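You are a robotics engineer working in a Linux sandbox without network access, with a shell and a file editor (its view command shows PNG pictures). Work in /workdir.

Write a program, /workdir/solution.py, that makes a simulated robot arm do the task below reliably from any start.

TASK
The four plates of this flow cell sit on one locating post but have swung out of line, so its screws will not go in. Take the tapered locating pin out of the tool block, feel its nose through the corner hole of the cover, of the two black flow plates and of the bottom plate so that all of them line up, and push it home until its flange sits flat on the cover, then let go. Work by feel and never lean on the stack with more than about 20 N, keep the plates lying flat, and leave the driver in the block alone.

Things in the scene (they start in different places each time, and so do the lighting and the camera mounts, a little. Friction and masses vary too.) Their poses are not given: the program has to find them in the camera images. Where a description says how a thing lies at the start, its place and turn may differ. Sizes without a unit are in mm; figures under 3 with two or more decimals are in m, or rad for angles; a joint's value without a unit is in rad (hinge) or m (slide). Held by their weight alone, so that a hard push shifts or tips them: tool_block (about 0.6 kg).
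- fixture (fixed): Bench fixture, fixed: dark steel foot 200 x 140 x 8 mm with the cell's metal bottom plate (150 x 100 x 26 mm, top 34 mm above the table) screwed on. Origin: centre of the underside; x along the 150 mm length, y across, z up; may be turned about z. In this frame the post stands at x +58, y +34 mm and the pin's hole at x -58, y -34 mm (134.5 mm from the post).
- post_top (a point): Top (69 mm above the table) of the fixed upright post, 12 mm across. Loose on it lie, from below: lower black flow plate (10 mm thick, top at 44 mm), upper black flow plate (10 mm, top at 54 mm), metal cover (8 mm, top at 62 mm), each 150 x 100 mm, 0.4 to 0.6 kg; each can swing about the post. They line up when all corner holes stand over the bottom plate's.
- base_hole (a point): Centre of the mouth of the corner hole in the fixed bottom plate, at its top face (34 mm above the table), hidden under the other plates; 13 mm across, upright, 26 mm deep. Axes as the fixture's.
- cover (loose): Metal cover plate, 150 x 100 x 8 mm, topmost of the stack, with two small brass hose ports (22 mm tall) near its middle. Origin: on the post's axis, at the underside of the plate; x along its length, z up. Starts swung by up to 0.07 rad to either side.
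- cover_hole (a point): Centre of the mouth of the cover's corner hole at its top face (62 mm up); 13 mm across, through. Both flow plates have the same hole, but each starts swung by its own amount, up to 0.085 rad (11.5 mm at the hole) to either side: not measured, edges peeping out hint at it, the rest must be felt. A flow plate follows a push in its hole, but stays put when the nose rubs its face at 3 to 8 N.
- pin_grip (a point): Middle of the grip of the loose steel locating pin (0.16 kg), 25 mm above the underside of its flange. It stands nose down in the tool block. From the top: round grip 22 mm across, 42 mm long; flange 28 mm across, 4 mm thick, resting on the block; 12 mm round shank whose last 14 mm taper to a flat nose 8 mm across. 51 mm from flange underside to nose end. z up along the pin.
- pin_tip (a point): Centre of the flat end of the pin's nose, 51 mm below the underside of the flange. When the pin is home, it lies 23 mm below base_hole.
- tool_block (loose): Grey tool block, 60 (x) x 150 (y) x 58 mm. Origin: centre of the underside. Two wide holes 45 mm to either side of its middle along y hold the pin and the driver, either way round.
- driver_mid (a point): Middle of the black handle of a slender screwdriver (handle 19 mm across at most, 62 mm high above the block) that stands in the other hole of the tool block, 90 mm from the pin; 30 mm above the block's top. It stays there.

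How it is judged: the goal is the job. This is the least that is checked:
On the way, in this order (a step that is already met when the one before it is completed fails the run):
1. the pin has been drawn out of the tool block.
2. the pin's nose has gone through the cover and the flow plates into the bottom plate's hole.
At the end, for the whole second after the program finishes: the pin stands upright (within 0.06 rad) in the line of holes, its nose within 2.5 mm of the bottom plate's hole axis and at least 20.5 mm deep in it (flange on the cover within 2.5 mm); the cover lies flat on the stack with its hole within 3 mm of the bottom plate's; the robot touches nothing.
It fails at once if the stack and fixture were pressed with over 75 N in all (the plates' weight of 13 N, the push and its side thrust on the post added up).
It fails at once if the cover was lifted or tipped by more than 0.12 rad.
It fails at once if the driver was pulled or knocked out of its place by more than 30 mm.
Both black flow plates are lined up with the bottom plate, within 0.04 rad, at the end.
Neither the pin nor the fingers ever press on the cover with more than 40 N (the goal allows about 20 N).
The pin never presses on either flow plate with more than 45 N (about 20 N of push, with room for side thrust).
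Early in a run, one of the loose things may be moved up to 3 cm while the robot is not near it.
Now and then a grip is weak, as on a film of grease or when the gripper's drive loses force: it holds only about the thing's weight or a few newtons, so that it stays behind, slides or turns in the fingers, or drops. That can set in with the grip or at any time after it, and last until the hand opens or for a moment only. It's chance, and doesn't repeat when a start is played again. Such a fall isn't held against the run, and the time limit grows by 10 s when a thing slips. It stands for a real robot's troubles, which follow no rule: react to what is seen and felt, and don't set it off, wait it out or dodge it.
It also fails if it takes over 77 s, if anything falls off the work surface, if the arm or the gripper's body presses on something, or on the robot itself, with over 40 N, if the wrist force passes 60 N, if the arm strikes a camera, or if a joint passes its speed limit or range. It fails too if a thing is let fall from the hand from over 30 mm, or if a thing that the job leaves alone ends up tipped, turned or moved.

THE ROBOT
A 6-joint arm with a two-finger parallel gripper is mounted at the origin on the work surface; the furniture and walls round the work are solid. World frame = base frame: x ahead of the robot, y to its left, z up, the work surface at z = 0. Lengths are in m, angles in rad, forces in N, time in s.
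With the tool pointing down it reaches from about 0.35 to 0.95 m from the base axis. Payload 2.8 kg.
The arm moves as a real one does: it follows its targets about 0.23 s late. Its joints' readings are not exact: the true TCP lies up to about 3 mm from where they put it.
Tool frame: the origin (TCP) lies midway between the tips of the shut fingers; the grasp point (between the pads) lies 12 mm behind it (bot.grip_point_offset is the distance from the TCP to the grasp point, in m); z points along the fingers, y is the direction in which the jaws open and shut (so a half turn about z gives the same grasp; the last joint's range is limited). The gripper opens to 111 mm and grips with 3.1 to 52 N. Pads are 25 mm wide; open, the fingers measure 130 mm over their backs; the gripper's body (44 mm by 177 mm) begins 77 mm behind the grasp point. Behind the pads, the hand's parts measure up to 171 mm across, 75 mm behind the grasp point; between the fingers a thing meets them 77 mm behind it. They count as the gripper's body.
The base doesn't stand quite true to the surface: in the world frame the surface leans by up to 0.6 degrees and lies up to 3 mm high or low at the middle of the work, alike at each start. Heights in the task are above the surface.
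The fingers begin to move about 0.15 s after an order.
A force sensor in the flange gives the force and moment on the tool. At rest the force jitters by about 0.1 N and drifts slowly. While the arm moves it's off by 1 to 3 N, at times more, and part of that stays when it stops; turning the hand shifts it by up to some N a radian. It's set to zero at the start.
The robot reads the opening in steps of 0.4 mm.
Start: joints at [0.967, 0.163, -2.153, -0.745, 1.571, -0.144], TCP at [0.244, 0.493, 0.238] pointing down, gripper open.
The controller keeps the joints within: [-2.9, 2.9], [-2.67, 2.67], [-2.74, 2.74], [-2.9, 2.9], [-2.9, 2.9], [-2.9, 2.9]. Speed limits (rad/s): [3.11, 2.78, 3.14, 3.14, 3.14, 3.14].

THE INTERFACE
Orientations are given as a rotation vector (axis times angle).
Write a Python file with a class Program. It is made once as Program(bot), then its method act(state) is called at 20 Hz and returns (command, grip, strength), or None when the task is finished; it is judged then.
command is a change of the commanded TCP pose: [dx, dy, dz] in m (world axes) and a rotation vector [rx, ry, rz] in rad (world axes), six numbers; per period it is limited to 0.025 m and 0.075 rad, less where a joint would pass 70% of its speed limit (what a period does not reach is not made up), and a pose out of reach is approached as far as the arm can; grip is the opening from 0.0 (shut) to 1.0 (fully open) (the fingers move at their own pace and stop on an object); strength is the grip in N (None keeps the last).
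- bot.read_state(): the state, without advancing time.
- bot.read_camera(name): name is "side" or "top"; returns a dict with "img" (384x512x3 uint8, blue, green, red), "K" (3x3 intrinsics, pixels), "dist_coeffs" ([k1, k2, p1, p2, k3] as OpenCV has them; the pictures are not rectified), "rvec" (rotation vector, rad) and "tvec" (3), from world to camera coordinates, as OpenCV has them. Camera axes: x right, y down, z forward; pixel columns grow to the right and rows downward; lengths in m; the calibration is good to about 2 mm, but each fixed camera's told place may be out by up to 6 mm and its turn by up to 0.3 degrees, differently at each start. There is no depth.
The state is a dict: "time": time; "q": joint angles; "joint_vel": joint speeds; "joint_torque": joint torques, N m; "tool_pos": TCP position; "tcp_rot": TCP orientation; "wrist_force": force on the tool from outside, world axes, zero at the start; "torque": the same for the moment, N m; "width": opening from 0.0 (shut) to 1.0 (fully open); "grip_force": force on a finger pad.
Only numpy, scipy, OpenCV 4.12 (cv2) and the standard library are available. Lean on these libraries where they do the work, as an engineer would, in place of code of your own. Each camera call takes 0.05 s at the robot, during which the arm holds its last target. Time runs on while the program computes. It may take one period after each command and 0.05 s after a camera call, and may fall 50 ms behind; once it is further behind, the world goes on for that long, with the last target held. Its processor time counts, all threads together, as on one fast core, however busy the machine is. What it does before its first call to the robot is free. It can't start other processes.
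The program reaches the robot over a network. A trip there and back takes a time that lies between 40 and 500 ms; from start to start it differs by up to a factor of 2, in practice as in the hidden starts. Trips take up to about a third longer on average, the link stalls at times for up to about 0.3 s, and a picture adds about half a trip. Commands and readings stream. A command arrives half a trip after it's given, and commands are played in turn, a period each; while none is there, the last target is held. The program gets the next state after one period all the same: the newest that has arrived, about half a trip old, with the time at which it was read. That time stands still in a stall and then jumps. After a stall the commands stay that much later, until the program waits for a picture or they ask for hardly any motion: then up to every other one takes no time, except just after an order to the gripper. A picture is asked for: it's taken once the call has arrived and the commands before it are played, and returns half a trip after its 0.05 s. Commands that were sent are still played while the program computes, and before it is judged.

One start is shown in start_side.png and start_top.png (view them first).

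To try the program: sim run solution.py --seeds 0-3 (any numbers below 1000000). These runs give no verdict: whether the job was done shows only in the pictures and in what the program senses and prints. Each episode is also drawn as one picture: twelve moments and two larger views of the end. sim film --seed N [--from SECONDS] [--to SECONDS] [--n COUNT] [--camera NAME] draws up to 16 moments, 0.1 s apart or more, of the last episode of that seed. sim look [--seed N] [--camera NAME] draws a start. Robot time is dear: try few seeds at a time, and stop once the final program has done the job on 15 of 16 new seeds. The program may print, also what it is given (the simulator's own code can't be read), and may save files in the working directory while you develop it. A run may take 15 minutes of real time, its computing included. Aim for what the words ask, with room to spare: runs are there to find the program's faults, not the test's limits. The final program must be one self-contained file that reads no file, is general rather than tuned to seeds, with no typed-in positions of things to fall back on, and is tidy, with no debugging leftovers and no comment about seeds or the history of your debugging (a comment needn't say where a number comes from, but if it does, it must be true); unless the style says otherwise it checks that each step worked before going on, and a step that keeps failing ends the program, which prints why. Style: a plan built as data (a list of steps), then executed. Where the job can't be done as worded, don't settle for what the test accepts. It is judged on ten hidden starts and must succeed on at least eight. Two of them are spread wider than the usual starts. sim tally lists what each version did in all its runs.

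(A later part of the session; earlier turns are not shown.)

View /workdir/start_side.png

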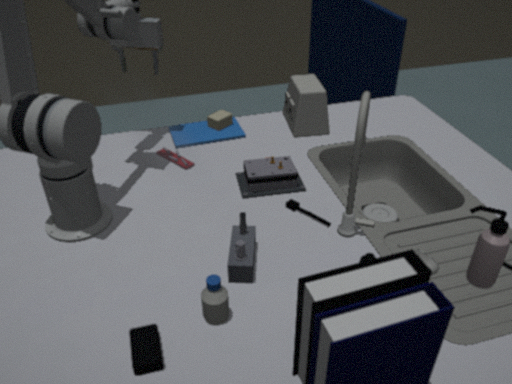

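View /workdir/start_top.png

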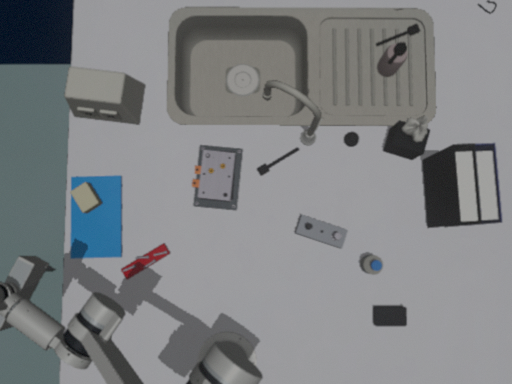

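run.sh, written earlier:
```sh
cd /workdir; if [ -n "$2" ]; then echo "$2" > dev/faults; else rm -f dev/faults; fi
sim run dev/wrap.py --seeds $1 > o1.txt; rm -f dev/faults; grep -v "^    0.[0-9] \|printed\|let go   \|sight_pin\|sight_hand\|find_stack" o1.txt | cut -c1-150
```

```bash
cd /workdir && wc -l solution.py && sed -n 1,420p solution.py
```

```bash
cd /workdir && sed -n 420,1100p solution.py
```

```bash
cd /workdir && cat dev/wrap.py dev/run.sh dev/l.py; sim tally
```

```text
990 solution.py
"""Line up the plates of a flow cell with a tapered locating pin."""
from collections import Counter, deque, namedtuple

import cv2
import numpy as np
from scipy.optimize import least_squares
from scipy.spatial.transform import Rotation
from scipy.special import expit

cv2.setNumThreads(1)

MM = 1e-3
DT = 0.05

UP = np.array([0.0, 0.0, 1.0])

# The parts
POST = np.array([58, 34]) * MM          # in the fixture's frame; the hole is at -POST
SWING_RADIUS = 2 * np.hypot(*POST)
COVER_TOP = 62 * MM
BLOCK_TOP = 58 * MM
DRIVER_TOP = 120 * MM
PIN_SEAT = np.array([0, 45]) * MM       # in the block's frame
PIN_TOP = 104 * MM                      # while the pin stands in the block
GRIP_LENGTH = 42 * MM
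FLANGE = 4 * MM
SHANK = 51 * MM

# The hand
FULL_OPENING = 111 * MM
GRIP_FORCE = 50.0
THREADING_GRIP = 14.0                   # lets the pin give across the pads before the arm binds
SWINGING_GRIP = 9.0
SLIDING_GRIP = 6.0
INNER_REACH = 0.395                     # least distance from the base axis, upright and low down
CARRY_HEIGHT = 0.2                      # of the TCP; the pin's nose then clears the driver
TIP_GAP = 1 * MM                        # from the finger tips down to the pin's flange
NOSE_REACH = TIP_GAP + FLANGE + SHANK   # from the TCP down to the nose
SENSOR_TO_NOSE = 0.25
STIFFNESS = 12 / MM                     # N per m that the target leads a blocked hand, downwards
FLEX = 0.02 * MM                        # m per N that the joints' readings do not show
CLEARANCE = 2.5 * MM                    # sticking joints make the height wander in a level move

# Places to press for a hole, from where it was seen. The cover's lie along and across the side
# camera's line of sight, the other plates' along the path of their holes.
HOLE_TRIES = MM * np.array([(0, 0), (3.5, 0), (-3.5, 0), (-1.8, 3.3), (1.8, 3.3), (1.8, -3.3), (-1.8, -3.3),
                             (-7, 0), (7, 0), (5.3, 3.3), (5.3, -3.3), (-5.3, -3.3), (-5.3, 3.3)])
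PLATE_TRIES = MM * np.array([0, -3.5, 3.5, -7, 7, -10.5, 10.5, -14, 14])


class StepFailed(Exception):
    """A step's check did not pass; remedy names an entry of REMEDIES, if anything can be done."""

    def __init__(self, why, remedy=None):
        super().__init__(why)
        self.remedy = remedy


def require(condition, why, remedy=None):
    if not condition:
        raise StepFailed(why, remedy)


# ---------------------------------------------------------------- shapes
# A model is a list of (shade name, corner points of a convex solid), painted in order.

SHADES = {
    "foot": 0.35, "foot side": 0.25, "screw": 0.6, "base": 0.8, "base side": 0.35, "flow": 0.15,
    "tab": 0.6, "tab hole": 0.3, "cover": 0.85, "cover side": 0.45, "hole": 0.25, "bore": 0.4,
    "post": 0.85, "post side": 0.5, "port": 0.5, "port side": 0.4,
    "block": 0.6, "block side": 0.3, "block end": 0.3, "driver": 0.15,
    "flange": 0.7, "grip": 0.5, "pin top": 0.85, "shank": 0.5,
    "finger": 0.4, "rail": 0.4, "body": 0.5, "body end": 0.55, "lid": 0.75, "neck": 0.5,
    "table": 1.0,
}


def rot2(angle):
    return np.array([[np.cos(angle), -np.sin(angle)], [np.sin(angle), np.cos(angle)]])


def heading(angle):
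    return np.array([np.cos(angle), np.sin(angle)])


SQUARE = np.array([[1, 1], [-1, 1], [-1, -1], [1, -1]]) / 2
CIRCLE = heading(np.arange(12) * np.pi / 6).T * 0.512


def rect(length, width, centre=(0, 0)):
    """Outline in m of a rectangle given in mm."""
    return (SQUARE * (length, width) + centre) * MM


def disc(diameter, centre=(0, 0)):
    """Outline in m of a circle given in mm."""
    return (CIRCLE * diameter + centre) * MM


def prism(outline, *heights):
    """The outline's points at each of the heights, which are given in mm."""
    points = np.empty((len(heights), len(outline), 3))
    points[..., :2] = outline
    points[..., 2] = np.array(heights)[:, None] * MM
    return points.reshape(-1, 3)


def stack_model(pose):
    """pose: x, y and yaw of the fixture, then the swings of cover, upper and lower plate."""
    x, y, yaw, cover, upper, lower = pose

    def put(outline, swing=0.0):
        return ((outline - POST) @ rot2(swing).T + POST) @ rot2(yaw).T + (x, y)

    def slab(name, outline, bottom, top):
        return [(name + " side", prism(outline, bottom, top)), (name, prism(outline, top))]

    plate = rect(150, 100)
    model = slab("foot", put(rect(200, 140)), 0, 8)
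    model += [("screw", prism(put(disc(11.5, c)), 10)) for c in SQUARE * (177, 118)]
    model += slab("base", put(plate), 8, 34)
    for swing, bottom, tab in ((lower, 34, -29.6), (upper, 44, 14.3)):
        model += [("tab", prism(put(rect(25, 25.6, (tab, 60.8)), swing), bottom + 5)),
                  ("tab hole", prism(put(disc(6.7, (tab, 66.7)), swing), bottom + 5)),
                  ("flow", prism(put(plate, swing), bottom, bottom + 10))]
    model += slab("cover", put(plate, cover), 54, 62)
    model += [("hole", prism(put(disc(13, -POST / MM), cover), 62)),
              ("post side", prism(put(disc(14, POST / MM)), 62, 68)),
              ("post", prism(put(disc(11, POST / MM)), 69))]
    model += [("bore", prism(put(disc(6, c), cover), 62))
              for c in ((58, -34), (-58, 34), (0, 38), (0, -38))]
    for c in ((11.6, 17.4), (29.6, -16.3)):
        model += [("port", prism(put(disc(13.5, c), cover), 62, 67)),
                  ("port side", prism(put(disc(7, c), cover), 67, 84))]
    return model


def block_model(pose, eye):
    """pose: x, y and yaw of the block, with the pin at its +y end."""
    def put(outline):
        return outline @ rot2(pose[2]).T + pose[:2]

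    outline = rect(60, 150)
    near = np.sign((eye[:2] - pose[:2]) @ rot2(pose[2])[:, 1])
    seat = PIN_SEAT / MM
    block = [("block side", prism(put(outline), 0, 58)),
             ("block end", prism(put(outline[outline[:, 1] * near > 0]), 0, 58)),
             ("block", prism(put(outline), 58)),
             ("bore", prism(put(disc(7)), 58))]
    pin = [("flange", prism(put(disc(28, seat)), 58, 62)),
           ("grip", prism(put(disc(22, seat)), 62, 104)),
           ("pin top", prism(put(disc(22, seat)), 104))]
    driver = [("driver", prism(put(disc(17, -seat)), 58, 120))]
    return block + (driver + pin if near > 0 else pin + driver)


def lying_pin_outlines():
    """A pin on its side, seen from above: the top end at the origin, the nose along +x."""
    return [("shank", rect(51, 11, (71.5, 0))), ("grip", rect(42, 22, (21, 0))), ("flange", rect(4, 28, (44, 0)))]


def hand_model(state, eye, pin=None):
    """The hand where the joints put it; pin: a held pin's (offset, slide, tilt), see held_point."""
    turn = Rotation.from_rotvec(state["tcp_rot"]).as_matrix()
    opening = state["width"] * FULL_OPENING / MM
    near = np.sign((eye - state["tool_pos"]) @ turn[:, 1])

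    def finger(side):
        return [("finger", np.vstack([prism(rect(23, 6.4, (0, side * (opening + 6.4) / 2)), 0),
                                      prism(rect(23.5, 9, (0, side * (opening + 15) / 2)), -92)]))]

    below, above = rect(41.3, 174.5), rect(41.7, 178.4)
    end = below[:, 1] * near > 0
    model = finger(-near)
    if pin is not None:
        model += [(name, held_point(points, pin)) for name, points in (
            ("shank", np.vstack([prism(disc(8), 56), prism(disc(12), 42, 5)])),
            ("flange", prism(disc(28), 5, 1)),
            ("grip", prism(disc(22), 1, -41)))]
    model += finger(near)
    model += [("rail", prism(rect(30, 110), -86.5, -100)),
              ("body", np.vstack([prism(below, -94.6), prism(above, -181.8)])),
              ("body end", np.vstack([prism(below[end], -94.6), prism(above[end], -181.8)])),
              ("lid", prism(rect(41.7, 89.2, (0, near * 44.6)), -181.8)),
              ("neck", prism(disc(54), -181.8, -200))]
    return [(name, points @ turn.T + state["tool_pos"]) for name, points in model]


def held_point(points, pin):
    """Tool coordinates of points of a pin that lies off across the pads, has slid, or has turned."""
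    offset, slide, tilt = pin
    pivot = np.array([0, 0, -12 * MM])
    return Rotation.from_rotvec([0, tilt, 0]).apply(points - pivot + (0, 0, slide)) + pivot + (offset, 0, 0)


# ---------------------------------------------------------------- vision

class View:
    """The mean of a few pictures from one camera."""

    def __init__(self, shots):
        self.image = np.mean([shot["img"] for shot in shots], axis=0, dtype=np.float32)
        self.K, self.dist, self.rvec, self.tvec = (
            np.array(shots[0][key], float) for key in ("K", "dist_coeffs", "rvec", "tvec"))
        self.turn = cv2.Rodrigues(self.rvec)[0]
        self.eye = -self.turn.T @ self.tvec.ravel()

    def project(self, points):
        points = np.asarray(points, float).reshape(-1, 3)
        return cv2.projectPoints(points, self.rvec, self.tvec, self.K, self.dist)[0][:, 0]

    def colours(self, points):
        return cv2.remap(self.image, self.project(points)[None].astype(np.float32), None, cv2.INTER_LINEAR)[0]

    def on_plane(self, pixel, height):
        """The point at this height that is seen at this pixel."""
        normal = cv2.undistortPoints(np.reshape(pixel, (1, 1, 2)), self.K, self.dist).ravel()
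        ray = np.append(normal, 1) @ self.turn
        return self.eye + ray * (height - self.eye[2]) / ray[2]


class Match:
    """Fits a painted model to a patch of a picture; the colours are solved for on the way.

    draw(parameters) gives the model and its shift in pixels. What the model leaves
    uncovered is plain table, or else the same patch of the backdrop, an earlier view.
    """
    EDGE_BLUR = 0.48
    SHADE_PRIOR = 0.1

    def __init__(self, view, draw, start, backdrop=None, margin=6, vivid=0):
        self.view, self.draw, self.found = view, draw, np.array(start, float)
        model, shift = draw(self.found)
        pixels = view.project(np.vstack([points for _, points in model])) + shift
        size = view.image.shape[1::-1]
        self.corner = np.clip(pixels.min(0) - margin, 0, size).astype(int)
        far = np.clip(pixels.max(0) + margin + 1, 0, size).astype(int)
        require(min(far - self.corner) > 2 * margin, "the thing looked for is out of the picture")
        window = np.s_[self.corner[1]:far[1], self.corner[0]:far[0]]
        white = np.percentile(view.image[window], 90)
        self.patch = view.image[window] / white
        self.patch += vivid * (self.patch - self.patch.mean(2, keepdims=True))
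        self.backdrop = 0 * self.patch if backdrop is None else backdrop.image[window] / white
        self.names = sorted({name for name, _ in model}) + ["table"] * (backdrop is None)
        self.shades = np.array([[SHADES[name]] for name in self.names], np.float32)
        self.grid = np.dstack(np.indices(self.patch.shape[:2], np.float32)[::-1])
        self.mask = self.weight = np.ones((self.patch.size // 3, 1), np.float32)

    @staticmethod
    def sharpen(image):
        """Keeps the edges and damps the broad shading of lights and shadows."""
        return image - 0.85 * cv2.GaussianBlur(image, (13, 13), 2.5)

    def paint(self, parameters):
        """Each shade's share of each pixel; the last layer is the share left uncovered."""
        model, shift = self.draw(parameters)
        pixels = self.view.project(np.vstack([points for _, points in model])) + shift - self.corner
        pieces = np.split(pixels.astype(np.float32), np.cumsum([len(points) for _, points in model]))
        shares = np.zeros((len(self.names) + 1, *self.patch.shape[:2]), np.float32)
        free = shares[-1]
        free[:] = 1
        for (name, _), piece in list(zip(model, pieces))[::-1]:
            hull = cv2.convexHull(piece)[:, 0]
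            x, y, width, height = cv2.boundingRect(hull)
            box = np.s_[max(y - 2, 0):max(y + height + 3, 0), max(x - 2, 0):max(x + width + 3, 0)]
            edges = np.concatenate([hull[1:], hull[:1]]) - hull
            normals = edges[:, ::-1] * np.float32([1, -1]) / (np.hypot(*edges.T)[:, None] + 1e-9)
            outside = (normals @ self.grid[box].reshape(-1, 2).T - (hull * normals).sum(1)[:, None]).max(0)
            share = np.maximum(free[box] - expit(outside / self.EDGE_BLUR).reshape(free[box].shape), 0)
            shares[self.names.index(name)][box] += share
            free[box] -= share
        if self.names[-1] == "table":
            shares[-2] = free
        return shares

    def compare(self, free, sharp_shares):
        """What is left of each pixel's colour once the best colours are painted."""
        target = self.sharpen(self.patch - free[..., None] * self.backdrop).reshape(-1, 3)
        basis = sharp_shares.reshape(len(self.names), -1).T
        weighted = basis * self.weight
        self.colours = np.linalg.solve(
            weighted.T @ weighted + self.SHADE_PRIOR * np.eye(len(self.names), dtype=np.float32),
            weighted.T @ (target * self.weight) + self.SHADE_PRIOR * self.shades)
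        return target - basis @ self.colours

    def errors(self, parameters):
        shares = self.paint(parameters)
        return self.compare(shares[-1], np.array([self.sharpen(share) for share in shares[:-1]]))

    @staticmethod
    def cost(errors):
        return np.log1p(np.einsum("ij,ij->i", errors, errors) / (3 * 0.06 ** 2)).sum()

    def slide(self, reach):
        """Tries whole-pixel shifts, which are the first two parameters, and keeps the best."""
        shares = self.paint(self.found)
        sharp = np.array([self.sharpen(share) for share in shares[:-1]])
        steps = range(-reach, reach + 1, 2)
        self.found[:2] += min(((u, v) for u in steps for v in steps), key=lambda s: self.cost(
            self.compare(np.roll(shares[-1], s, (1, 0)), np.roll(sharp, s, (2, 1)))))
        return self

    def choose(self, index, values):
        """Tries these values of one parameter and keeps the best."""
        def cost(value):
            self.found[index] = value
            return self.cost(self.errors(self.found))

        self.found[index] = min(values, key=cost)
        return self

    def focus(self, name):
        """From here on, only this face and its rim count."""
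        model, shift = self.draw(self.found)
        outline = self.view.project(dict(model)[name]) + shift - self.corner
        mask = cv2.fillConvexPoly(np.zeros(self.patch.shape[:2], np.float32), np.round(outline).astype(np.int32), 1)
        self.mask = self.weight = cv2.dilate(mask, None, iterations=2).reshape(-1, 1)
        return self

    def refine(self, scale, tolerances=(0.15, 0.05)):
        """Reweighted least squares; scale is each parameter's change for about a pixel."""
        scale, step = np.array(scale, float), np.zeros(len(scale))
        cache = {}

        def residual(step):
            key = step.tobytes()
            if key not in cache:
                cache[key] = (self.errors(self.found + step * scale) * self.weight).ravel().astype(float)
            return cache[key]

        def jacobian(step):
            return np.column_stack([residual(step + 0.05 * e) - residual(step) for e in np.eye(len(step))]) / 0.05

        for tolerance in tolerances:
            errors = self.errors(self.found + step * scale)
            self.weight = self.mask * (1 + (errors ** 2).mean(1, keepdims=True) / tolerance ** 2) ** -0.5
            cache.clear()
            step = least_squares(residual, step, jacobian, method="lm", x_scale=1.0, ftol=2e-3, max_nfev=5).x
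        self.found = self.found + step * scale
        return self.found


class Overhead:
    """The top view redrawn as a map of the arm's working area, to search for things in."""
    CELL = 4 * MM
    AREA = np.array([[0.16, -0.55], [0.88, 0.55]])

    def __init__(self, view, height):
        x, y = np.meshgrid(*(np.arange(low, high, self.CELL) for low, high in self.AREA.T))
        coarse = np.dstack([x, y, np.full_like(x, height)])[1::3, 1::3]
        pixels = view.project(coarse).reshape(*coarse.shape[:2], 2).astype(np.float32)
        self.image = cv2.remap(view.image, cv2.resize(pixels, None, fx=3, fy=3), None, cv2.INTER_LINEAR,
                               borderMode=cv2.BORDER_REPLICATE)
        self.grey = self.image.mean(2)
        self.warmth = np.maximum(self.image[..., 2] - self.image[..., 0], 0)

    @staticmethod
    def band(image):
        return cv2.GaussianBlur(image, (0, 0), 0.7) - cv2.GaussianBlur(image, (0, 0), 3)

    def search(self, patterns, radius):
        """Yields distinct (score, [x, y, yaw]), best first; patterns: (map, [(outline, value)]) pairs."""
        half = int(radius / self.CELL)
        patterns = [(self.band(image), shapes) for image, shapes in patterns]
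        peaks = []
        for yaw in np.linspace(-np.pi, np.pi, 48, endpoint=False):
            score = 0
            for image, shapes in patterns:
                template = np.zeros((2 * half + 1,) * 2, np.float32)
                for outline, value in shapes:
                    corners = np.round((outline @ rot2(yaw).T / self.CELL + half) * 16).astype(np.int32)
                    cv2.fillConvexPoly(template, corners, value, shift=4)
                score += cv2.matchTemplate(image, self.band(template), cv2.TM_CCOEFF_NORMED) / len(patterns)
            for _ in range(3):
                _, top, _, cell = cv2.minMaxLoc(score)
                peaks.append((top, *(self.AREA[0] + np.add(cell, half) * self.CELL), yaw))
                cv2.circle(score, cell, 8, -1, cv2.FILLED)
        given = []
        for top, *pose in sorted(peaks, reverse=True):
            if all(np.hypot(pose[0] - x, pose[1] - y) > 0.02 or np.cos(pose[2] - yaw) < 0.9 for x, y, yaw in given):
                given.append(pose)
                yield top, np.array(pose)


def find_stack(top, side):
    """The stack's pose by the top camera, and the shift with which the side camera sees it."""
    area = Overhead(top, COVER_TOP)
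    warm = [rect(25, 22, (15, 61)), rect(25, 22, (-29, 61)), disc(14, (12, 17)), disc(14, (30, -16))]
    score, pose = next(area.search(
        [(area.grey, [(rect(195, 135), -1), (rect(150, 100), -0.1), (disc(13, -POST / MM), -1)]),
         (area.warmth, [(outline, 1) for outline in warm])], 0.125))
    require(score > 0.45, "the stack is not to be seen", "survey again")
    pose = Match(top, lambda p: (stack_model(p), 0), [*pose, 0, 0, 0], vivid=1).refine(
        [3 * MM, 3 * MM, 0.03, 0.03, 0.03, 0.03], (0.4, 0.15, 0.07))
    model = stack_model(pose)
    match = Match(side, lambda s: (model, s), [0, 0], margin=13)
    match.slide(8).refine([1, 1], (0.15,))
    return pose, match.focus("cover").refine([1, 1])


def looks_like_block(top, pose):
    """Whether there is an even grey face here, with a bright pin and a dark driver on it."""
    def colours(places, height):
        return top.colours(prism(np.array(places) * MM @ rot2(pose[2]).T + pose[:2], height))

    face = colours([(x, y) for x in (-21, 21) for y in (-66, -44, -22, 0, 22, 44, 66)], 58)
    level = np.percentile(face.mean(1), 70)
    table = np.percentile(colours([(x, y) for x in (-45, 45) for y in (-60, -20, 20, 60)], 58).mean(1), 80)
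    pin, driver = colours([PIN_SEAT / MM], 104).mean(), colours([-PIN_SEAT / MM], 110).mean()
    return (np.mean(np.abs(face.mean(1) / level - 1) < 0.08) > 0.45 and np.median(np.ptp(face, axis=1)) < 0.25 * level
            and 0.35 * table < level < 0.97 * table and pin > 1.05 * level and driver < 0.75 * level)


def find_block(top):
    """The pose, by the top camera, of the block with the pin standing in it; else None."""
    area = Overhead(top, 70 * MM)
    shapes = [(rect(58, 148), -0.35), (disc(22, PIN_SEAT / MM), 0),
              (disc(18, -PIN_SEAT / MM), -0.9), (disc(7), -0.7)]
    for score, pose in area.search([(area.grey, shapes)], 0.09):
        if score < 0.44:
```

```text
        if score < 0.44:
            break
        pose = Match(top, lambda p: (block_model(p, top.eye), 0), pose).refine([3 * MM, 3 * MM, 0.04])
        if looks_like_block(top, pose):
            return pose
    return None


def find_fallen_pin(top, before, supports):
    """The (x, y, yaw) of a pin that lies where none was before, and the height of what it lies on.

    supports: (outline, height) of the raised faces that it may have come to rest on.
    """
    area = Overhead(top, 12 * MM)
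    change = np.abs(area.image - Overhead(before, 12 * MM).image).max(2)
    middle = np.array([42 * MM, 0])
    score, pose = next(area.search(
        [(np.minimum(change, 16), [(outline - middle, 1) for _, outline in lying_pin_outlines()])], 0.075))
    require(score > 0.6, "the fallen pin is not to be seen")
    pixel = top.project([*pose[:2], 12 * MM])
    floor = next((height for outline, height in supports if cv2.pointPolygonTest(
        np.float32(outline), top.on_plane(pixel, height + 12 * MM)[:2], False) > 0), 0.0)
    end = top.on_plane(pixel, floor + 12 * MM)[:2] - rot2(pose[2]) @ middle

    def draw(p):
        return [(name, prism(outline @ rot2(p[2]).T + p[:2], floor / MM + 12))
                for name, outline in lying_pin_outlines()], 0

    return Match(top, draw, [*end, pose[2]], before).refine([3 * MM, 3 * MM, 0.05]), floor


def sight_pin(side, block, shift):
    """The pixel at which the side camera sees the top of the pin in the block."""
    def draw(p):
        return block_model(np.array([*block[:2], p[2]]), side.eye), p[:2]

    *shift, yaw = Match(side, draw, [*shift, block[2]], margin=8).slide(2).refine([1, 1, 0.04])
    return side.project([*(block[:2] + rot2(yaw) @ PIN_SEAT), PIN_TOP])[0] + shift


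def sight_hand(side, backdrop, state):
    """The shift with which the side camera sees the empty hand."""
    model = hand_model(state, side.eye)
    return Match(side, lambda s: (model, s), [0, 0], backdrop, margin=9).slide(6).refine([1, 1])


def sight_held_pin(side, backdrop, state, shift, slides, tilts):
    """The shift with which the side camera sees the hand, and the pin's (offset, slide, tilt) in it."""
    def draw(p):
        return hand_model(state, side.eye, p[2:]), p[:2]

    match = Match(side, draw, [*shift, 0, 24 * MM, np.mean(tilts)], backdrop, margin=8)
    for index, values in sorted(((3, slides), (4, tilts)), key=lambda pair: -len(pair[1])):
        match.choose(index, values)
    found = match.refine([1, 1, 3 * MM, 3 * MM, 0.06])
    return found[:2], found[2:]


# ---------------------------------------------------------------- motion
# Motions are generators: they change the target and yield once per control period.

def pointing_down(jaw_heading, lean=0.0):
    """The hand's turn; lean tips it about the line in which the jaws shut."""
    jaws = np.append(heading(jaw_heading), 0)
    upright = Rotation.from_matrix(np.column_stack([np.cross(jaws, -UP), jaws, -UP]))
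    return upright * Rotation.from_rotvec([0, -lean, 0])


class Arm:
    """The commanded pose, the newest readings, and the motions built on them."""
    LAG = 0.35

    def __init__(self, state):
        self.state = state
        self.fresh = True
        self.target = np.array(state["tool_pos"], float)
        self.turn = Rotation.from_rotvec(state["tcp_rot"])
        self.opening, self.strength = FULL_OPENING, GRIP_FORCE
        self.sent = self.target.copy(), self.turn
        self.wrenches = deque([np.zeros(6)], maxlen=5)
        self.zero = np.zeros(6)

    def sense(self, state):
        self.fresh = state["time"] > self.state["time"]
        self.state = state
        if self.fresh:
            self.wrenches.append(np.concatenate([state["wrist_force"], state["torque"]]))

    def command(self):
        position, turn = self.sent
        self.sent = self.target.copy(), self.turn
        change = np.concatenate([self.target - position, (self.turn * turn.inv()).as_rotvec()])
        return change, self.opening / FULL_OPENING, self.strength

    @property
    def position(self):
        return np.array(self.state["tool_pos"], float)

    @property
    def width(self):
        return self.state["width"] * FULL_OPENING

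    @property
    def push(self):
        """The force with which the hand leans on what is under it."""
        return self.wrenches[-1][2] - self.zero[2]

    @property
    def thrust(self):
        """The sideways force on the nose, from the moment, which is the steadier reading."""
        moment = self.wrenches[-1][3:] - self.zero[3:]
        return np.array([-moment[1], moment[0]]) / SENSOR_TO_NOSE

    @property
    def height(self):
        """The TCP's height, allowing for the give of the arm under load."""
        return self.position[2] + FLEX * self.push

    def tare(self):
        self.zero = np.mean(self.wrenches, axis=0)

    def align(self):
        """At rest and unloaded, renames the target so that it equals the readings."""
        self.target = self.position
        turn = Rotation.from_rotvec(self.state["tcp_rot"])
        if (turn * self.turn.inv()).magnitude() > 0.03:
            self.turn = turn
        self.sent = self.target.copy(), self.turn

    def wait(self, seconds):
        end = self.state["time"] + seconds - DT / 2
        while self.state["time"] < end:
            yield

    def settle(self, tolerance=0.6 * MM):
        """Waits for the hand to arrive; a joint that reverses sticks for a while at first."""
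        end = self.state["time"] + 1.2
        yield from self.wait(0.2)
        while self.state["time"] < end and np.linalg.norm(self.position - self.target) > tolerance:
            yield
        if np.linalg.norm(self.position - self.target) > 15 * MM:
            self.align()
            raise StepFailed("the arm did not get where it was sent")

    def move(self, goal, speed=0.3, turn=None, tolerance=None):
        """A smooth move round the base at this mean speed; with a tolerance, it waits for arrival."""
        start, goal = (np.array([np.hypot(*p[:2]), np.arctan2(p[1], p[0]), p[2]]) for p in (self.target, goal))
        start_turn = self.turn
        twist = np.zeros(3) if turn is None else (turn * start_turn.inv()).as_rotvec()
        distance = np.linalg.norm((goal - start) * (1, max(start[0], goal[0]), 1))
        seconds = max(distance / speed, np.sqrt(6 * distance / 1.5), np.linalg.norm(twist) / 0.95, DT)
        for share in np.linspace(0, 1, int(np.ceil(seconds / DT)) + 1)[1:]:
            share = share ** 2 * (3 - 2 * share)
            radius, bearing, height = start + share * (goal - start)
            self.target = np.append(radius * heading(bearing), height)
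            self.turn = Rotation.from_rotvec(share * twist) * start_turn
            yield
        if tolerance:
            yield from self.settle(tolerance)

    def recoil(self):
        """Takes back at once any part of a descent that the hand has not made yet."""
        height = self.position[2] + 10 * MM
        while self.target[2] < height:
            self.target[2] = min(self.target[2] + 24 * MM, height)
            yield

    def move_to_height(self, height, **how):
        yield from self.move(np.append(self.target[:2], height), **how)

    def steer(self, place):
        """Moves level to this place, making up for what a load on the nose holds back."""
        yield from self.move(np.append(place, self.target[2]), 0.025, tolerance=0.7 * MM)
        for _ in range(2):
            error = np.append(place - self.position[:2], 0)
            if np.linalg.norm(error) < 1.2 * MM:
                return
            yield from self.jerk(error)
            yield from self.settle(0.8 * MM)

    def jerk(self, direction):
        """A short pull past the target, which loaded joints need before they will reverse."""
        pull = 6 * MM * direction / np.linalg.norm(direction)
        self.target = self.target + pull
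        yield from (None for _ in range(3))
        self.target = self.target - pull

    def sink(self, floor, speed, force, slow_until=np.inf):
        """Goes down to the floor height; returns False if a force stopped it first.

        The target never leads far, which bounds the push whatever the delay. Above slow_until,
        where a surface may be met, the hand creeps and stops at a light touch.
        """
        end = self.state["time"] + 2 * (self.position[2] - floor) / speed + 3
        while self.state["time"] < end:
            side = np.linalg.norm(self.thrust)
            pace, limit = (3.5 * MM, 3.5 + 0.7 * side) if self.height > slow_until else (speed, force)
            if self.push > limit or side > 12:
                return False
            if self.height < floor + 0.5 * MM:
                return True
            if self.fresh:
                self.target[2] = max(self.target[2] - pace * DT, self.position[2] - pace * self.LAG - 0.4 * MM,
                                     floor - max(self.push, 0) / STIFFNESS)
            yield
        return False

    def back_off(self):
        """Lifts clear of what stopped the hand. Loaded joints need a sharp pull to reverse."""
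        height = self.height
        for _ in range(3):
            self.target[2] = height + 6 * MM
            yield from (None for _ in range(4))
            self.target[2] = height + CLEARANCE
            end = self.state["time"] + 0.6
            while self.state["time"] < end:
                if self.position[2] > height + 0.4 * CLEARANCE:
                    return
                yield

    def touch(self, floor):
        """Feels for a surface below and lifts clear again; returns the TCP's height on it, or None."""
        self.tare()
        if (yield from self.sink(floor, 4 * MM, 3)):
            return None
        height = self.height
        yield from self.back_off()
        return height

    def set_jaws(self, opening):
        self.opening = opening
        yield from self.wait(0.3)
        for _ in range(30):
            before = self.width
            yield from self.wait(2 * DT)
            if abs(self.width - before) < 0.6 * MM:
                return


# ---------------------------------------------------------------- the job

Plate = namedtuple("Plate", "name swing depth thickness")   # swing: its index in the stack's pose


class Job:
    """The steps of the job, and what they have found out so far."""

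    def __init__(self, bot, arm):
        self.bot, self.arm = bot, arm
        self.lookout = arm.target.copy(), arm.turn
        self.holding = self.dropped = False
        self.tip_gap = TIP_GAP
        self.last_seen = np.full(2, np.inf)

    def look(self, camera, count=1):
        return View([self.bot.read_camera(camera) for _ in range(count)])

    def swing_heading(self, swing):
        """The direction from the post to the hole of a plate with this swing."""
        return self.stack[2] + swing + np.arctan2(-POST[1], -POST[0])

    def check_hold(self):
        """Called in every period."""
        if self.holding and self.arm.width < 19 * MM:
            self.holding, self.dropped = False, True
            raise StepFailed("the pin has slipped out of the fingers", "look again")

    def withdraw(self):
        """Goes back to where the arm started, out of the cameras' way."""
        yield from self.arm.recoil()
        yield from self.arm.move_to_height(CARRY_HEIGHT)
        place, turn = self.lookout
        yield from self.arm.move(place, turn=turn, tolerance=3 * MM)

    def find_stack(self):
        self.stack, self.stack_shift = find_stack(self.look("top"), self.look("side", 2))
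        # The jaws shut along the holes' path, so that the pads bear the push on the plates squarely.
        self.jaw_heading = (self.swing_heading(0) + np.pi / 2) % np.pi - np.pi
        yield

    def find_pin(self):
        top = self.look("top")
        block = find_block(top)
        require(block is not None, "no pin is to be seen in the block", "pick it up" if self.dropped else "look again")
        self.overview, self.backdrop = top, self.look("side", 2)
        self.block, self.pin_pixel = block, sight_pin(self.backdrop, block, self.stack_shift)
        self.dropped = False
        yield

    def touch_pin(self):
        """Places the pin against the hand in the side view, and feels its top to fix the distance."""
        arm = self.arm
        rough = self.block[:2] + rot2(self.block[2]) @ PIN_SEAT
        # Close to the base, the elbow can only fold far enough if the wrist leans outward.
        self.lean = np.clip((INNER_REACH + 15 * MM - np.linalg.norm(rough)) / SENSOR_TO_NOSE, 0, 0.25)
        jaws = np.arctan2(rough[1], rough[0]) - np.pi / 2 if self.lean else self.jaw_heading
        self.grip_turn = pointing_down(jaws, self.lean)
        self.rise = 11 * MM * np.tan(self.lean)
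        arm.opening = 8 * MM
        yield from arm.move(np.append(rough, PIN_TOP + 0.045), turn=self.grip_turn)
        yield from arm.wait(0.9)
        arm.align()
        side = self.look("side", 2)
        moved = np.linalg.norm(sight_pin(side, self.block, self.stack_shift) - self.pin_pixel)
        again = np.linalg.norm(rough - self.last_seen) < 1.5 * MM
        self.last_seen = rough
        require(moved < 0.7 or again, "the block has moved", "look again")
        self.hand_shift = sight_hand(side, self.backdrop, arm.state)
        pin = side.on_plane(self.pin_pixel - self.hand_shift, PIN_TOP)
        require(np.linalg.norm(pin[:2] - rough) < 25 * MM, "the two cameras disagree on the pin", "look again")
        yield from arm.move(pin + (6 * MM + self.rise) * UP, 0.06, tolerance=1.5 * MM)
        top = yield from arm.touch(PIN_TOP - 9 * MM)
        require(top is not None, "the pin's top was not felt", "look again")
        self.pin = side.on_plane(self.pin_pixel - self.hand_shift, top - self.rise)

    def grip_pin(self):
        """Grips with the finger tips just over the flange, so that the pin can't be pushed up."""
        arm = self.arm
        arm.strength = GRIP_FORCE
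        yield from arm.move(np.append(self.pin[:2], arm.target[2] + 3 * MM), turn=self.grip_turn)
        yield from arm.set_jaws(64 * MM)
        yield from arm.move(self.pin - (GRIP_LENGTH - self.tip_gap - self.rise) * UP, 0.08, tolerance=1.2 * MM)
        yield from arm.set_jaws(0.0)
        if abs(arm.width - 28 * MM) < 2 * MM:
            self.tip_gap += MM
        require(abs(arm.width - 22 * MM) < 2 * MM, "the fingers did not close on the pin's grip", "feel again")
        yield from arm.move_to_height(arm.target[2] + 8 * MM, speed=0.025)
        require(arm.state["grip_force"] > 0.6 * GRIP_FORCE, "the grip is weak", "shut again")
        self.holding = True

    def sight_hold(self, slides, tilts):
        self.hand_shift, self.hold = sight_held_pin(
            self.look("side", 2), self.backdrop, self.arm.state, self.hand_shift, slides, tilts)

    def inspect_hold(self):
        self.sight_hold(np.arange(0, 36, 4) * MM, self.lean + np.linspace(-0.3, 0.3, 7))
        offset, slide, tilt = self.hold
        require(abs(offset) < 7 * MM and slide < 3.5 * MM + self.rise and abs(tilt - self.lean) < 0.12,
                "the pin has shifted in the fingers", "grip again")
        require(self.arm.state["grip_force"] > 0.3 * GRIP_FORCE, "the grip has gone weak", "grip again")

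    def draw_pin(self):
        yield from self.arm.move_to_height(CARRY_HEIGHT, speed=0.11, tolerance=2 * MM)
        self.inspect_hold()

    def pick_up_pin(self):
        """Grips a fallen pin lightly at its top end and lifts it, so that it swings nose down."""
        arm = self.arm
        plates = rect(150, 100) @ rot2(self.stack[2]).T + self.stack[:2], COVER_TOP
        block = rect(60, 150) @ rot2(self.block[2]).T + self.block[:2], BLOCK_TOP
        (*end, yaw), floor = find_fallen_pin(self.look("top"), self.overview, [plates, block])
        spot = end + 10 * MM * heading(yaw)
        driver = disc(22) + self.block[:2] - rot2(self.block[2]) @ PIN_SEAT, DRIVER_TOP
        for size, bottom in (((29, 66), floor), ((50, 184), floor + 89 * MM)):
            footprint = np.float32(rect(*size) @ rot2(yaw).T + spot)
            require(not any(height > bottom and cv2.intersectConvexConvex(footprint, np.float32(outline))[0] > 0
                            for outline, height in (plates, block, driver)),
                    "the fallen pin lies where the hand can't get at it")
        grasp = np.append(spot - self.last_seen, floor - PIN_TOP) + self.pin
        require(np.linalg.norm(grasp[:2]) > INNER_REACH, "the fallen pin lies too close to the base")
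        # The nose is to point along the tool's -x, as nearly as the last joint's range allows.
        middle = np.arctan2(grasp[1], grasp[0]) - np.pi / 2
        jaws = middle + np.clip((yaw + np.pi / 2 - middle + np.pi) % (2 * np.pi) - np.pi, -2.8, 2.8)
        above = np.append(grasp[:2], CARRY_HEIGHT)
        arm.opening = 42 * MM
        yield from arm.move((arm.target + above) / 2, turn=pointing_down((middle + jaws) / 2))
        yield from arm.move(above, turn=pointing_down(jaws))
        yield from arm.move(grasp + 32 * MM * UP, 0.15, tolerance=1.5 * MM)
        arm.tare()
        require((yield from arm.sink(grasp[2] + 8 * MM, 12 * MM, 4)), "the hand met something", "look again")
        require((yield from arm.touch(grasp[2] - 8 * MM)) is not None, "no surface was felt", "look again")
        yield from arm.settle()
        arm.strength = SWINGING_GRIP
        yield from arm.set_jaws(0.0)
        require(abs(arm.width - 22 * MM) < 2 * MM, "the fingers did not close on the fallen pin", "look again")
        self.holding = True
        yield from arm.move_to_height(arm.target[2] + 0.1, speed=0.07)
        yield from arm.wait(0.4)
        arm.strength = GRIP_FORCE
        yield from arm.move_to_height(CARRY_HEIGHT + 0.02)
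        yield from arm.move(np.append(self.pin[:2], arm.target[2]), turn=pointing_down(-np.pi / 2), tolerance=2 * MM)
        self.sight_hold(np.arange(12, 36, 4) * MM, np.linspace(-1.1, 0.1, 13))
        require(abs(self.hold[2]) < 0.8, "the fallen pin did not swing upright")

    def put_pin_back(self):
        """Stands the pin in the block again, upright however it lies in the fingers."""
        arm = self.arm
        turn = pointing_down(np.arctan2(*arm.turn.apply([0, 1, 0])[1::-1]), self.hold[2])
        mouth = self.pin - (GRIP_LENGTH + FLANGE) * UP - turn.apply(held_point(NOSE_REACH * UP, self.hold))
        yield from arm.move(np.append(mouth[:2], max(arm.target[2], CARRY_HEIGHT)), turn=turn)
        yield from arm.move(mouth + 6 * MM * UP, 0.12, tolerance=MM)
        arm.tare()
        for place in mouth[:2] + 1.5 * HOLE_TRIES[:7]:
            yield from arm.steer(place)
            yield from arm.sink(mouth[2] - SHANK + 8 * MM, 20 * MM, 8, mouth[2] - 4 * MM)
            if arm.height < mouth[2] - SHANK / 2:
                self.dropped = False
                return
            yield from arm.back_off()
        raise StepFailed("the pin would not go back into the block")

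    def hole_seen(self, height):
        """The cover's hole in the arm's coordinates, given the height of the cover's face."""
        post = self.stack[:2] + rot2(self.stack[2]) @ POST
        hole = post + SWING_RADIUS * heading(self.swing_heading(self.stack[3]))
        pixel = self.backdrop.project([*hole, COVER_TOP])[0] + self.stack_shift
        return self.backdrop.on_plane(pixel - self.hand_shift, height)[:2]

    def touch_cover(self):
        """Feels the cover's height beside its hole, which fixes the distance from the side camera."""
        arm = self.arm
        outward = heading(self.swing_heading(self.stack[3]))
        face = COVER_TOP + self.pin[2] - PIN_TOP
        reach = NOSE_REACH + self.rise + self.tip_gap - TIP_GAP
        spot = self.hole_seen(face) - 17 * MM * outward
        yield from arm.move_to_height(CARRY_HEIGHT)
        yield from arm.move(np.append(spot, CARRY_HEIGHT - 0.012), turn=pointing_down(self.jaw_heading, self.lean),
                            tolerance=2 * MM)
        self.inspect_hold()
        nose = Rotation.from_rotvec(arm.state["tcp_rot"]).apply(held_point(NOSE_REACH * UP, self.hold))
        yield from arm.move_to_height(face + reach + 5 * MM, speed=0.09, tolerance=1.5 * MM)
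        self.cover_height = yield from arm.touch(face + reach - 7 * MM)
        require(self.cover_height is not None, "the cover was not felt", "aim again")
        # From here on, places are those of the TCP that put the nose there.
        self.post = self.hole_seen(self.cover_height - reach) - nose[:2] - SWING_RADIUS * outward

    def reseat_pin(self, face):
        """Pushes a pin that has slid down back up to the finger tips, against what it stands on."""
        arm = self.arm
        strength, arm.strength = arm.strength, SLIDING_GRIP
        yield from arm.wait(0.3)
        yield from arm.sink(face, 4 * MM, 11)
        arm.strength = strength
        yield from arm.wait(0.4)

    def renew_grip(self, face):
        """Opens and shuts the hand on the pin while the plates round its nose hold it up."""
        yield from self.arm.sink(face + 0.3 * MM, 3.5 * MM, 4)
        yield from self.arm.set_jaws(28 * MM)
        yield from self.arm.set_jaws(0.0)
        yield from self.arm.back_off()

    def places_to_try(self, plate, swing):
        if plate.depth == 0:
            away = self.post - self.backdrop.eye[:2]
            hole = self.post + SWING_RADIUS * heading(self.swing_heading(swing))
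            return hole + HOLE_TRIES @ rot2(np.arctan2(away[1], away[0])).T
        swings = swing + PLATE_TRIES / SWING_RADIUS
        return self.post + SWING_RADIUS * heading(self.swing_heading(swings[np.abs(swings) < 0.11])).T

    def thread(self, plate):
        """Swings the plates above to this plate's hole, finds it by feel, and goes down into it."""
        arm = self.arm
        swing = 0.0 if plate.swing is None else self.stack[plate.swing]
        outward = heading(self.swing_heading(swing))
        face = self.cover_height - plate.depth
        floor = face - plate.thickness + 2 * MM
        for place in self.places_to_try(plate, swing):
            if plate.depth and arm.state["grip_force"] < 0.4 * THREADING_GRIP:
                yield from self.renew_grip(face)
            yield from arm.steer(place)
            through = yield from arm.sink(floor, 7 * MM, 9, face - 1.5 * MM)
            if arm.height > face + 1.2 * MM:
                yield from self.reseat_pin(face)
                through = yield from arm.sink(floor, 7 * MM, 9, face - 1.5 * MM)
            if arm.height < face - 2.5 * MM:
                break
            yield from arm.back_off()
        else:
            raise StepFailed(f"the hole of the {plate.name} was not found", "aim again" if plate.depth == 0 else None)
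        for _ in range(3):
            if through:
                break
            thrust = arm.thrust
            if np.linalg.norm(thrust) > 5:
                yield from arm.back_off()
                yield from arm.steer(arm.position[:2] + MM * thrust / np.linalg.norm(thrust))
            else:
                yield from self.reseat_pin(floor)
            through = yield from arm.sink(floor, 7 * MM, 12)
        require(through, f"the pin stuck in the {plate.name}")
        # Where a flow plate's hole turned up says more about that plate than about the post.
        self.post += (place - self.post - SWING_RADIUS * outward) * (0.3 if plate.depth else 1)
        self.post += outward * np.clip(0.5 * arm.thrust @ outward, -1, 1) * MM
        arm.strength = THREADING_GRIP

    def push_home(self):
        arm = self.arm
        home = self.cover_height - SHANK
        stopped = not (yield from arm.sink(home - 4 * MM, 3 * MM, np.clip(arm.push + 4, 7, 12)))
        require(stopped and arm.height < home + MM, "the flange did not come down on the cover", "push again")
        arm.target[2] = arm.position[2]

    def ease(self):
        yield from self.arm.back_off()

    def open_hand(self):
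        self.holding = False
        yield from self.arm.set_jaws(50 * MM)
        require(self.arm.width > 40 * MM, "the hand did not open")

    def let_go(self):
        yield from self.open_hand()
        yield from self.arm.move_to_height(self.arm.target[2] + 0.06, speed=0.12)


Step = namedtuple("Step", "name action arguments", defaults=[()])

PLAN = [
    Step("find the stack", Job.find_stack),
    Step("find the pin", Job.find_pin),
    Step("touch the pin", Job.touch_pin),
    Step("grip the pin", Job.grip_pin),
    Step("draw the pin", Job.draw_pin),
    Step("touch the cover", Job.touch_cover),
    Step("thread the cover", Job.thread, [Plate("cover", 3, 0, 8 * MM)]),
    Step("thread the upper plate", Job.thread, [Plate("upper plate", 4, 8 * MM, 10 * MM)]),
    Step("thread the lower plate", Job.thread, [Plate("lower plate", 5, 18 * MM, 10 * MM)]),
    Step("thread the bottom plate", Job.thread, [Plate("bottom plate", None, 28 * MM, 22 * MM)]),
    Step("push home", Job.push_home),
    Step("let go", Job.let_go),
]

WITHDRAW = Step("withdraw", Job.withdraw)
LET_GO = Step("let go in the block", Job.let_go)
PUT_BACK = Step("put the pin back", Job.put_pin_back)

# For each remedy: the steps to take first, and the step of the plan to go on from.
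REMEDIES = {
    "survey again": ([], "find the stack"),
    "look again": ([WITHDRAW], "find the pin"),
    "feel again": ([LET_GO], "touch the pin"),
    "shut again": ([Step("open the hand", Job.open_hand)], "grip the pin"),
    "pick it up": ([Step("pick the pin up", Job.pick_up_pin), PUT_BACK, LET_GO], "grip the pin"),
    "grip again": ([PUT_BACK, LET_GO], "grip the pin"),
    "aim again": ([], "touch the cover"),
    "push again": ([Step("ease off", Job.ease)], "push home"),
}
TRIES_PER_STEP = 3


class Program:
    def __init__(self, bot):
        self.arm = Arm(bot.read_state())
        self.job = Job(bot, self.arm)
        self.progress = self.execute(PLAN)

    def execute(self, plan):
        names = [step.name for step in plan]
        queue, failures = deque(plan), Counter()
        while queue:
            self.step = step = queue.popleft()
            try:
                for _ in step.action(self.job, *step.arguments):
                    yield
                    self.job.check_hold()
            except StepFailed as failure:
                failures[step.name] += 1
                if failure.remedy is None or failures[step.name] >= TRIES_PER_STEP:
                    print(f"Stopped at '{step.name}': {failure}.")
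                    return
                print(f"'{step.name}': {failure}; will {failure.remedy}.")
                first, resume = REMEDIES[failure.remedy]
                queue = deque(first + plan[names.index(resume):])
        print("The pin is home.")

    def act(self, state):
        self.arm.sense(state)
        if next(self.progress, "finished") == "finished":
            return None
        return self.arm.command()
```

```text
import importlib.util, pickle, numpy as np, os, time, traceback
np.set_printoptions(suppress=True,precision=2,linewidth=200)
S=type(os)('S'); exec(compile(open('/workdir/solution.py').read(),'solution.py','exec'),S.__dict__)
FAULTS=eval(open('/workdir/dev/faults').read()) if os.path.exists('/workdir/dev/faults') else []
if os.path.exists('/workdir/dev/lean'): S.INNER_REACH=float(open('/workdir/dev/lean').read())
class Bot:
    def __init__(s,b,p): s.b=b; s.p=p; s.grip_point_offset=b.grip_point_offset
    def read_state(s): return s.b.read_state()
    def read_camera(s,n):
        r=s.b.read_camera(n); s.p.pics.append((n,s.p.name,s.p.arm.state,r)); return r
class Program(S.Program):
    def __init__(s,bot):
        s.log=[];s.pics=[];s.name='';s.ev=[];s.id='%08x'%int.from_bytes(os.urandom(4),'big')
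        super().__init__(Bot(bot,s)); print('id',s.id)
        def spy(obj,fn,fmt):
            o=getattr(obj,fn)
            def f(*a,**k):
                r=o(*a,**k); print('   ',fn,fmt(r)); s.ev.append((fn,s.arm.state['time'],r)); return r
            setattr(obj,fn,f)
        if not hasattr(S,'_o'): S._o={k:getattr(S,k) for k in('find_stack','find_block','sight_hand','sight_held_pin','sight_pin','find_fallen_pin')}
        S.__dict__.update(S._o)
        spy(S,'find_stack',lambda r:(r[0][:2]*1e3,r[0][2].round(2),r[0][3:]*134.5,r[1]))
        spy(S,'find_block',lambda r:r if r is None else r*[1e3,1e3,1]); spy(S,'sight_hand',str);spy(S,'sight_pin',str);spy(S,'find_fallen_pin',str); spy(S,'sight_held_pin',lambda r:(r[0],r[1]*[1e3,1e3,100]))
        o=s.arm.back_off
        def bo():
            h=s.arm.height
            if 'thread' in s.name:
                d=s.arm.position[:2]-s.post0; ang=(np.arctan2(d[1],d[0])-s.job.swing_heading(0)+np.pi)%(2*np.pi)-np.pi
                print('    MISS %.1f out %.1f along %.1f depth %.2f '%(s.arm.state['time'],np.hypot(*d)*1e3-134.5,ang*134.5,(s.job.cover_height-h)*1e3),S.rot2(-s.job.swing_heading(0))@s.arm.thrust)
            yield from o()
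        s.arm.back_off=bo; s.peak=0; s.side=0
    def execute(s,plan):
        yield from super().execute(plan)
        if os.path.exists('/workdir/dev/after') and s.arm.state['time']<68:
            s.step=s.step._replace(name='after'); yield from s.arm.move(s.arm.target+[0,0,.06]); yield from s.arm.move(np.array([.3,.45,.24]),tolerance=.01); s.job.look('top'); s.job.look('side',2)
    def inject(s,r,st):
        # FAULTS: list of (step name, seconds into it, kind, duration), picked by the fixture's place
        if not FAULTS or not hasattr(s.job,'stack'): return r
        if not hasattr(s,'fault'): s.fault=FAULTS[int(abs(s.job.stack[2])*1000/20)%len(FAULTS)]; s.t0=None; print('FAULT',s.fault)
        step,dt,kind,dur=s.fault
        if s.t0 is None and s.step.name==step:
            s.t0=st['time']
            if kind=='moved': s.job.block[:2]+=dur; s.job.pin_pixel=s.job.pin_pixel+s.job.backdrop.project([*s.job.block[:2],.1])[0]-s.job.backdrop.project([*(s.job.block[:2]-dur),.1])[0]
        if kind!='moved' and s.t0 is not None and s.t0+dt<=st['time']<s.t0+dt+dur:
            if kind=='open': return r[0],.235,r[2]
            if r[1]>.1: s.fault=(step,dt,kind,0)
            return r[0],r[1],kind
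        return r
    def save(s): pickle.dump((s.log,s.pics,s.ev,{k:v for k,v in s.job.__dict__.items() if isinstance(v,(np.ndarray,float))}),open('/workdir/data/r_%s.pkl'%s.id,'wb'))
    def act(s,st):
        try: r=super().act(st)
        except Exception: traceback.print_exc(); r=None
        a=s.arm
        if r is not None: r=s.inject(r,st)
        if 'touch' in s.name or 'back' in s.name or 'pick' in s.name or 'thread' in s.name or 'home' in s.name: s.peak=max(s.peak,a.push); s.side=max(s.side,np.hypot(*a.thrust))
        n=s.step.name if r is not None else 'END'
        if n!=s.name:
            x=''
            if hasattr(s.job,'post') and hasattr(s.job,'cover_height'):
                if 'touch the cover' in s.name or not hasattr(s,'post0'): s.post0=s.job.post.copy()
                d=a.position[:2]-s.post0; ang=(np.arctan2(d[1],d[0])-s.job.swing_heading(0)+np.pi)%(2*np.pi)-np.pi
                x='out %.1f along %.1f depth %.1f'%(np.hypot(*d)*1e3-134.5,ang*134.5,(s.job.cover_height-a.height)*1e3)+' thrust %s'%(S.rot2(-s.job.swing_heading(0))@a.thrust).round(1)
            print('%.1f %-24s'%(st['time'],s.name),'w %.1f g %.0f peak %.1f side %.1f'%(a.width*1e3,st['grip_force'],s.peak,s.side),x); s.name=n; s.peak=s.side=0
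        if os.path.exists('/workdir/dev/verbose') and 'grip' in n: print('%.2f'%st['time'],a.target*1e3,a.position*1e3,st['wrist_force'],'%.1f'%(a.width*1e3),s.job.pin*1e3)
        if s.job.holding and abs(st['grip_force']-a.strength)>.35*a.strength and abs(st['grip_force']-getattr(s,'lg',0))>3 and a.strength==getattr(s,'ls',0) : print('    GRIP %.2f %.1f w %.1f'%(st['time'],st['grip_force'],a.width*1e3))
        s.lg=st['grip_force']; s.ls=s.log[-8][5] if len(s.log)>8 else 0
        s.log.append((n,a.target.copy(),st,a.push,a.thrust,a.strength))
        if np.linalg.norm(st['wrist_force'])>24 and not hasattr(s,'boom'):
            s.boom=1; s.save(); print('BOOM')
        if r is None or (n!=getattr(s,'ln',n) and 'pick' in getattr(s,'ln',n)) or (st['time']>74 and len(s.log)%40==0): s.save()
        s.ln=n; return r
cd /workdir; if [ -n "$2" ]; then echo "$2" > dev/faults; else rm -f dev/faults; fi
sim run dev/wrap.py --seeds $1 > o1.txt; rm -f dev/faults; grep -v "^    0.[0-9] \|printed\|let go   \|sight_pin\|sight_hand\|find_stack" o1.txt | cut -c1-150
import pickle,sys,numpy as np
np.set_printoptions(suppress=True,linewidth=200)
log,pics,ev,job=pickle.load(open('data/r_%s.pkl'%sys.argv[1],'rb'))
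a,b,k=float(sys.argv[2]),float(sys.argv[3]),int(sys.argv[4])
for i,(n,t,st,push,th,*_) in enumerate(log):
    if a<=st['time']<=b and i%k==0: print('%-10s %.2f'%(n[-10:],st['time']),(t*1e3).round(1),((st['tool_pos']-t)*1e3).round(1),'%.1f'%push,th.round(1),st['wrist_force'].round(1),'%.1f %.1f'%(st['width']*111,st['grip_force']))
version 1, dev/grab.py: 14 runs, on seeds 0-13; peak wrist force 0 N, highest fall 0 mm, largest shift of a thing to be left alone 0 mm
version 2, dev/e1.py: 1 runs, on seeds 1; peak wrist force 14 N, highest fall 0 mm, largest shift of a thing to be left alone 0 mm
version 3, dev/wrap.py: 1 runs, on seeds 1; peak wrist force 67 N, highest fall 0 mm, largest shift of a thing to be left alone 24 mm
version 4, dev/wrap.py: 1 runs, on seeds 1; peak wrist force 60 N, highest fall 0 mm, largest shift of a thing to be left alone 24 mm
version 5, dev/e2.py: 1 runs, on seeds 1; peak wrist force 17 N, highest fall 0 mm, largest shift of a thing to be left alone 0 mm
version 6, dev/wrap.py: 1 runs, on seeds 1; peak wrist force 22 N, highest fall 0 mm, largest shift of a thing to be left alone 5 mm
version 7, dev/wrap.py: 4 runs, on seeds 2-5; peak wrist force 18 N, highest fall 0 mm, largest shift of a thing to be left alone 9 mm
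version 8, dev/wrap.py: 6 runs, on seeds 2-7; peak wrist force 16 N, highest fall 0 mm, largest shift of a thing to be left alone 5 mm
version 9, dev/wrap.py: 8 runs, on seeds 8-15; peak wrist force 16 N, highest fall 1 mm, largest shift of a thing to be left alone 6 mm
version 10, dev/wrap.py: 4 runs, on seeds 2-5; peak wrist force 62 N, highest fall 97 mm, largest shift of a thing to be left alone 5 mm
version 11, dev/wrap.py: 1 runs, on seeds 5; peak wrist force 56 N, highest fall 97 mm, largest shift of a thing to be left alone 3 mm
version 12, dev/wrap.py: 2 runs, on seeds 5,7; peak wrist force 21 N, highest fall 121 mm, largest shift of a thing to be left alone 3 mm
The program as it stands hasn't run.
```

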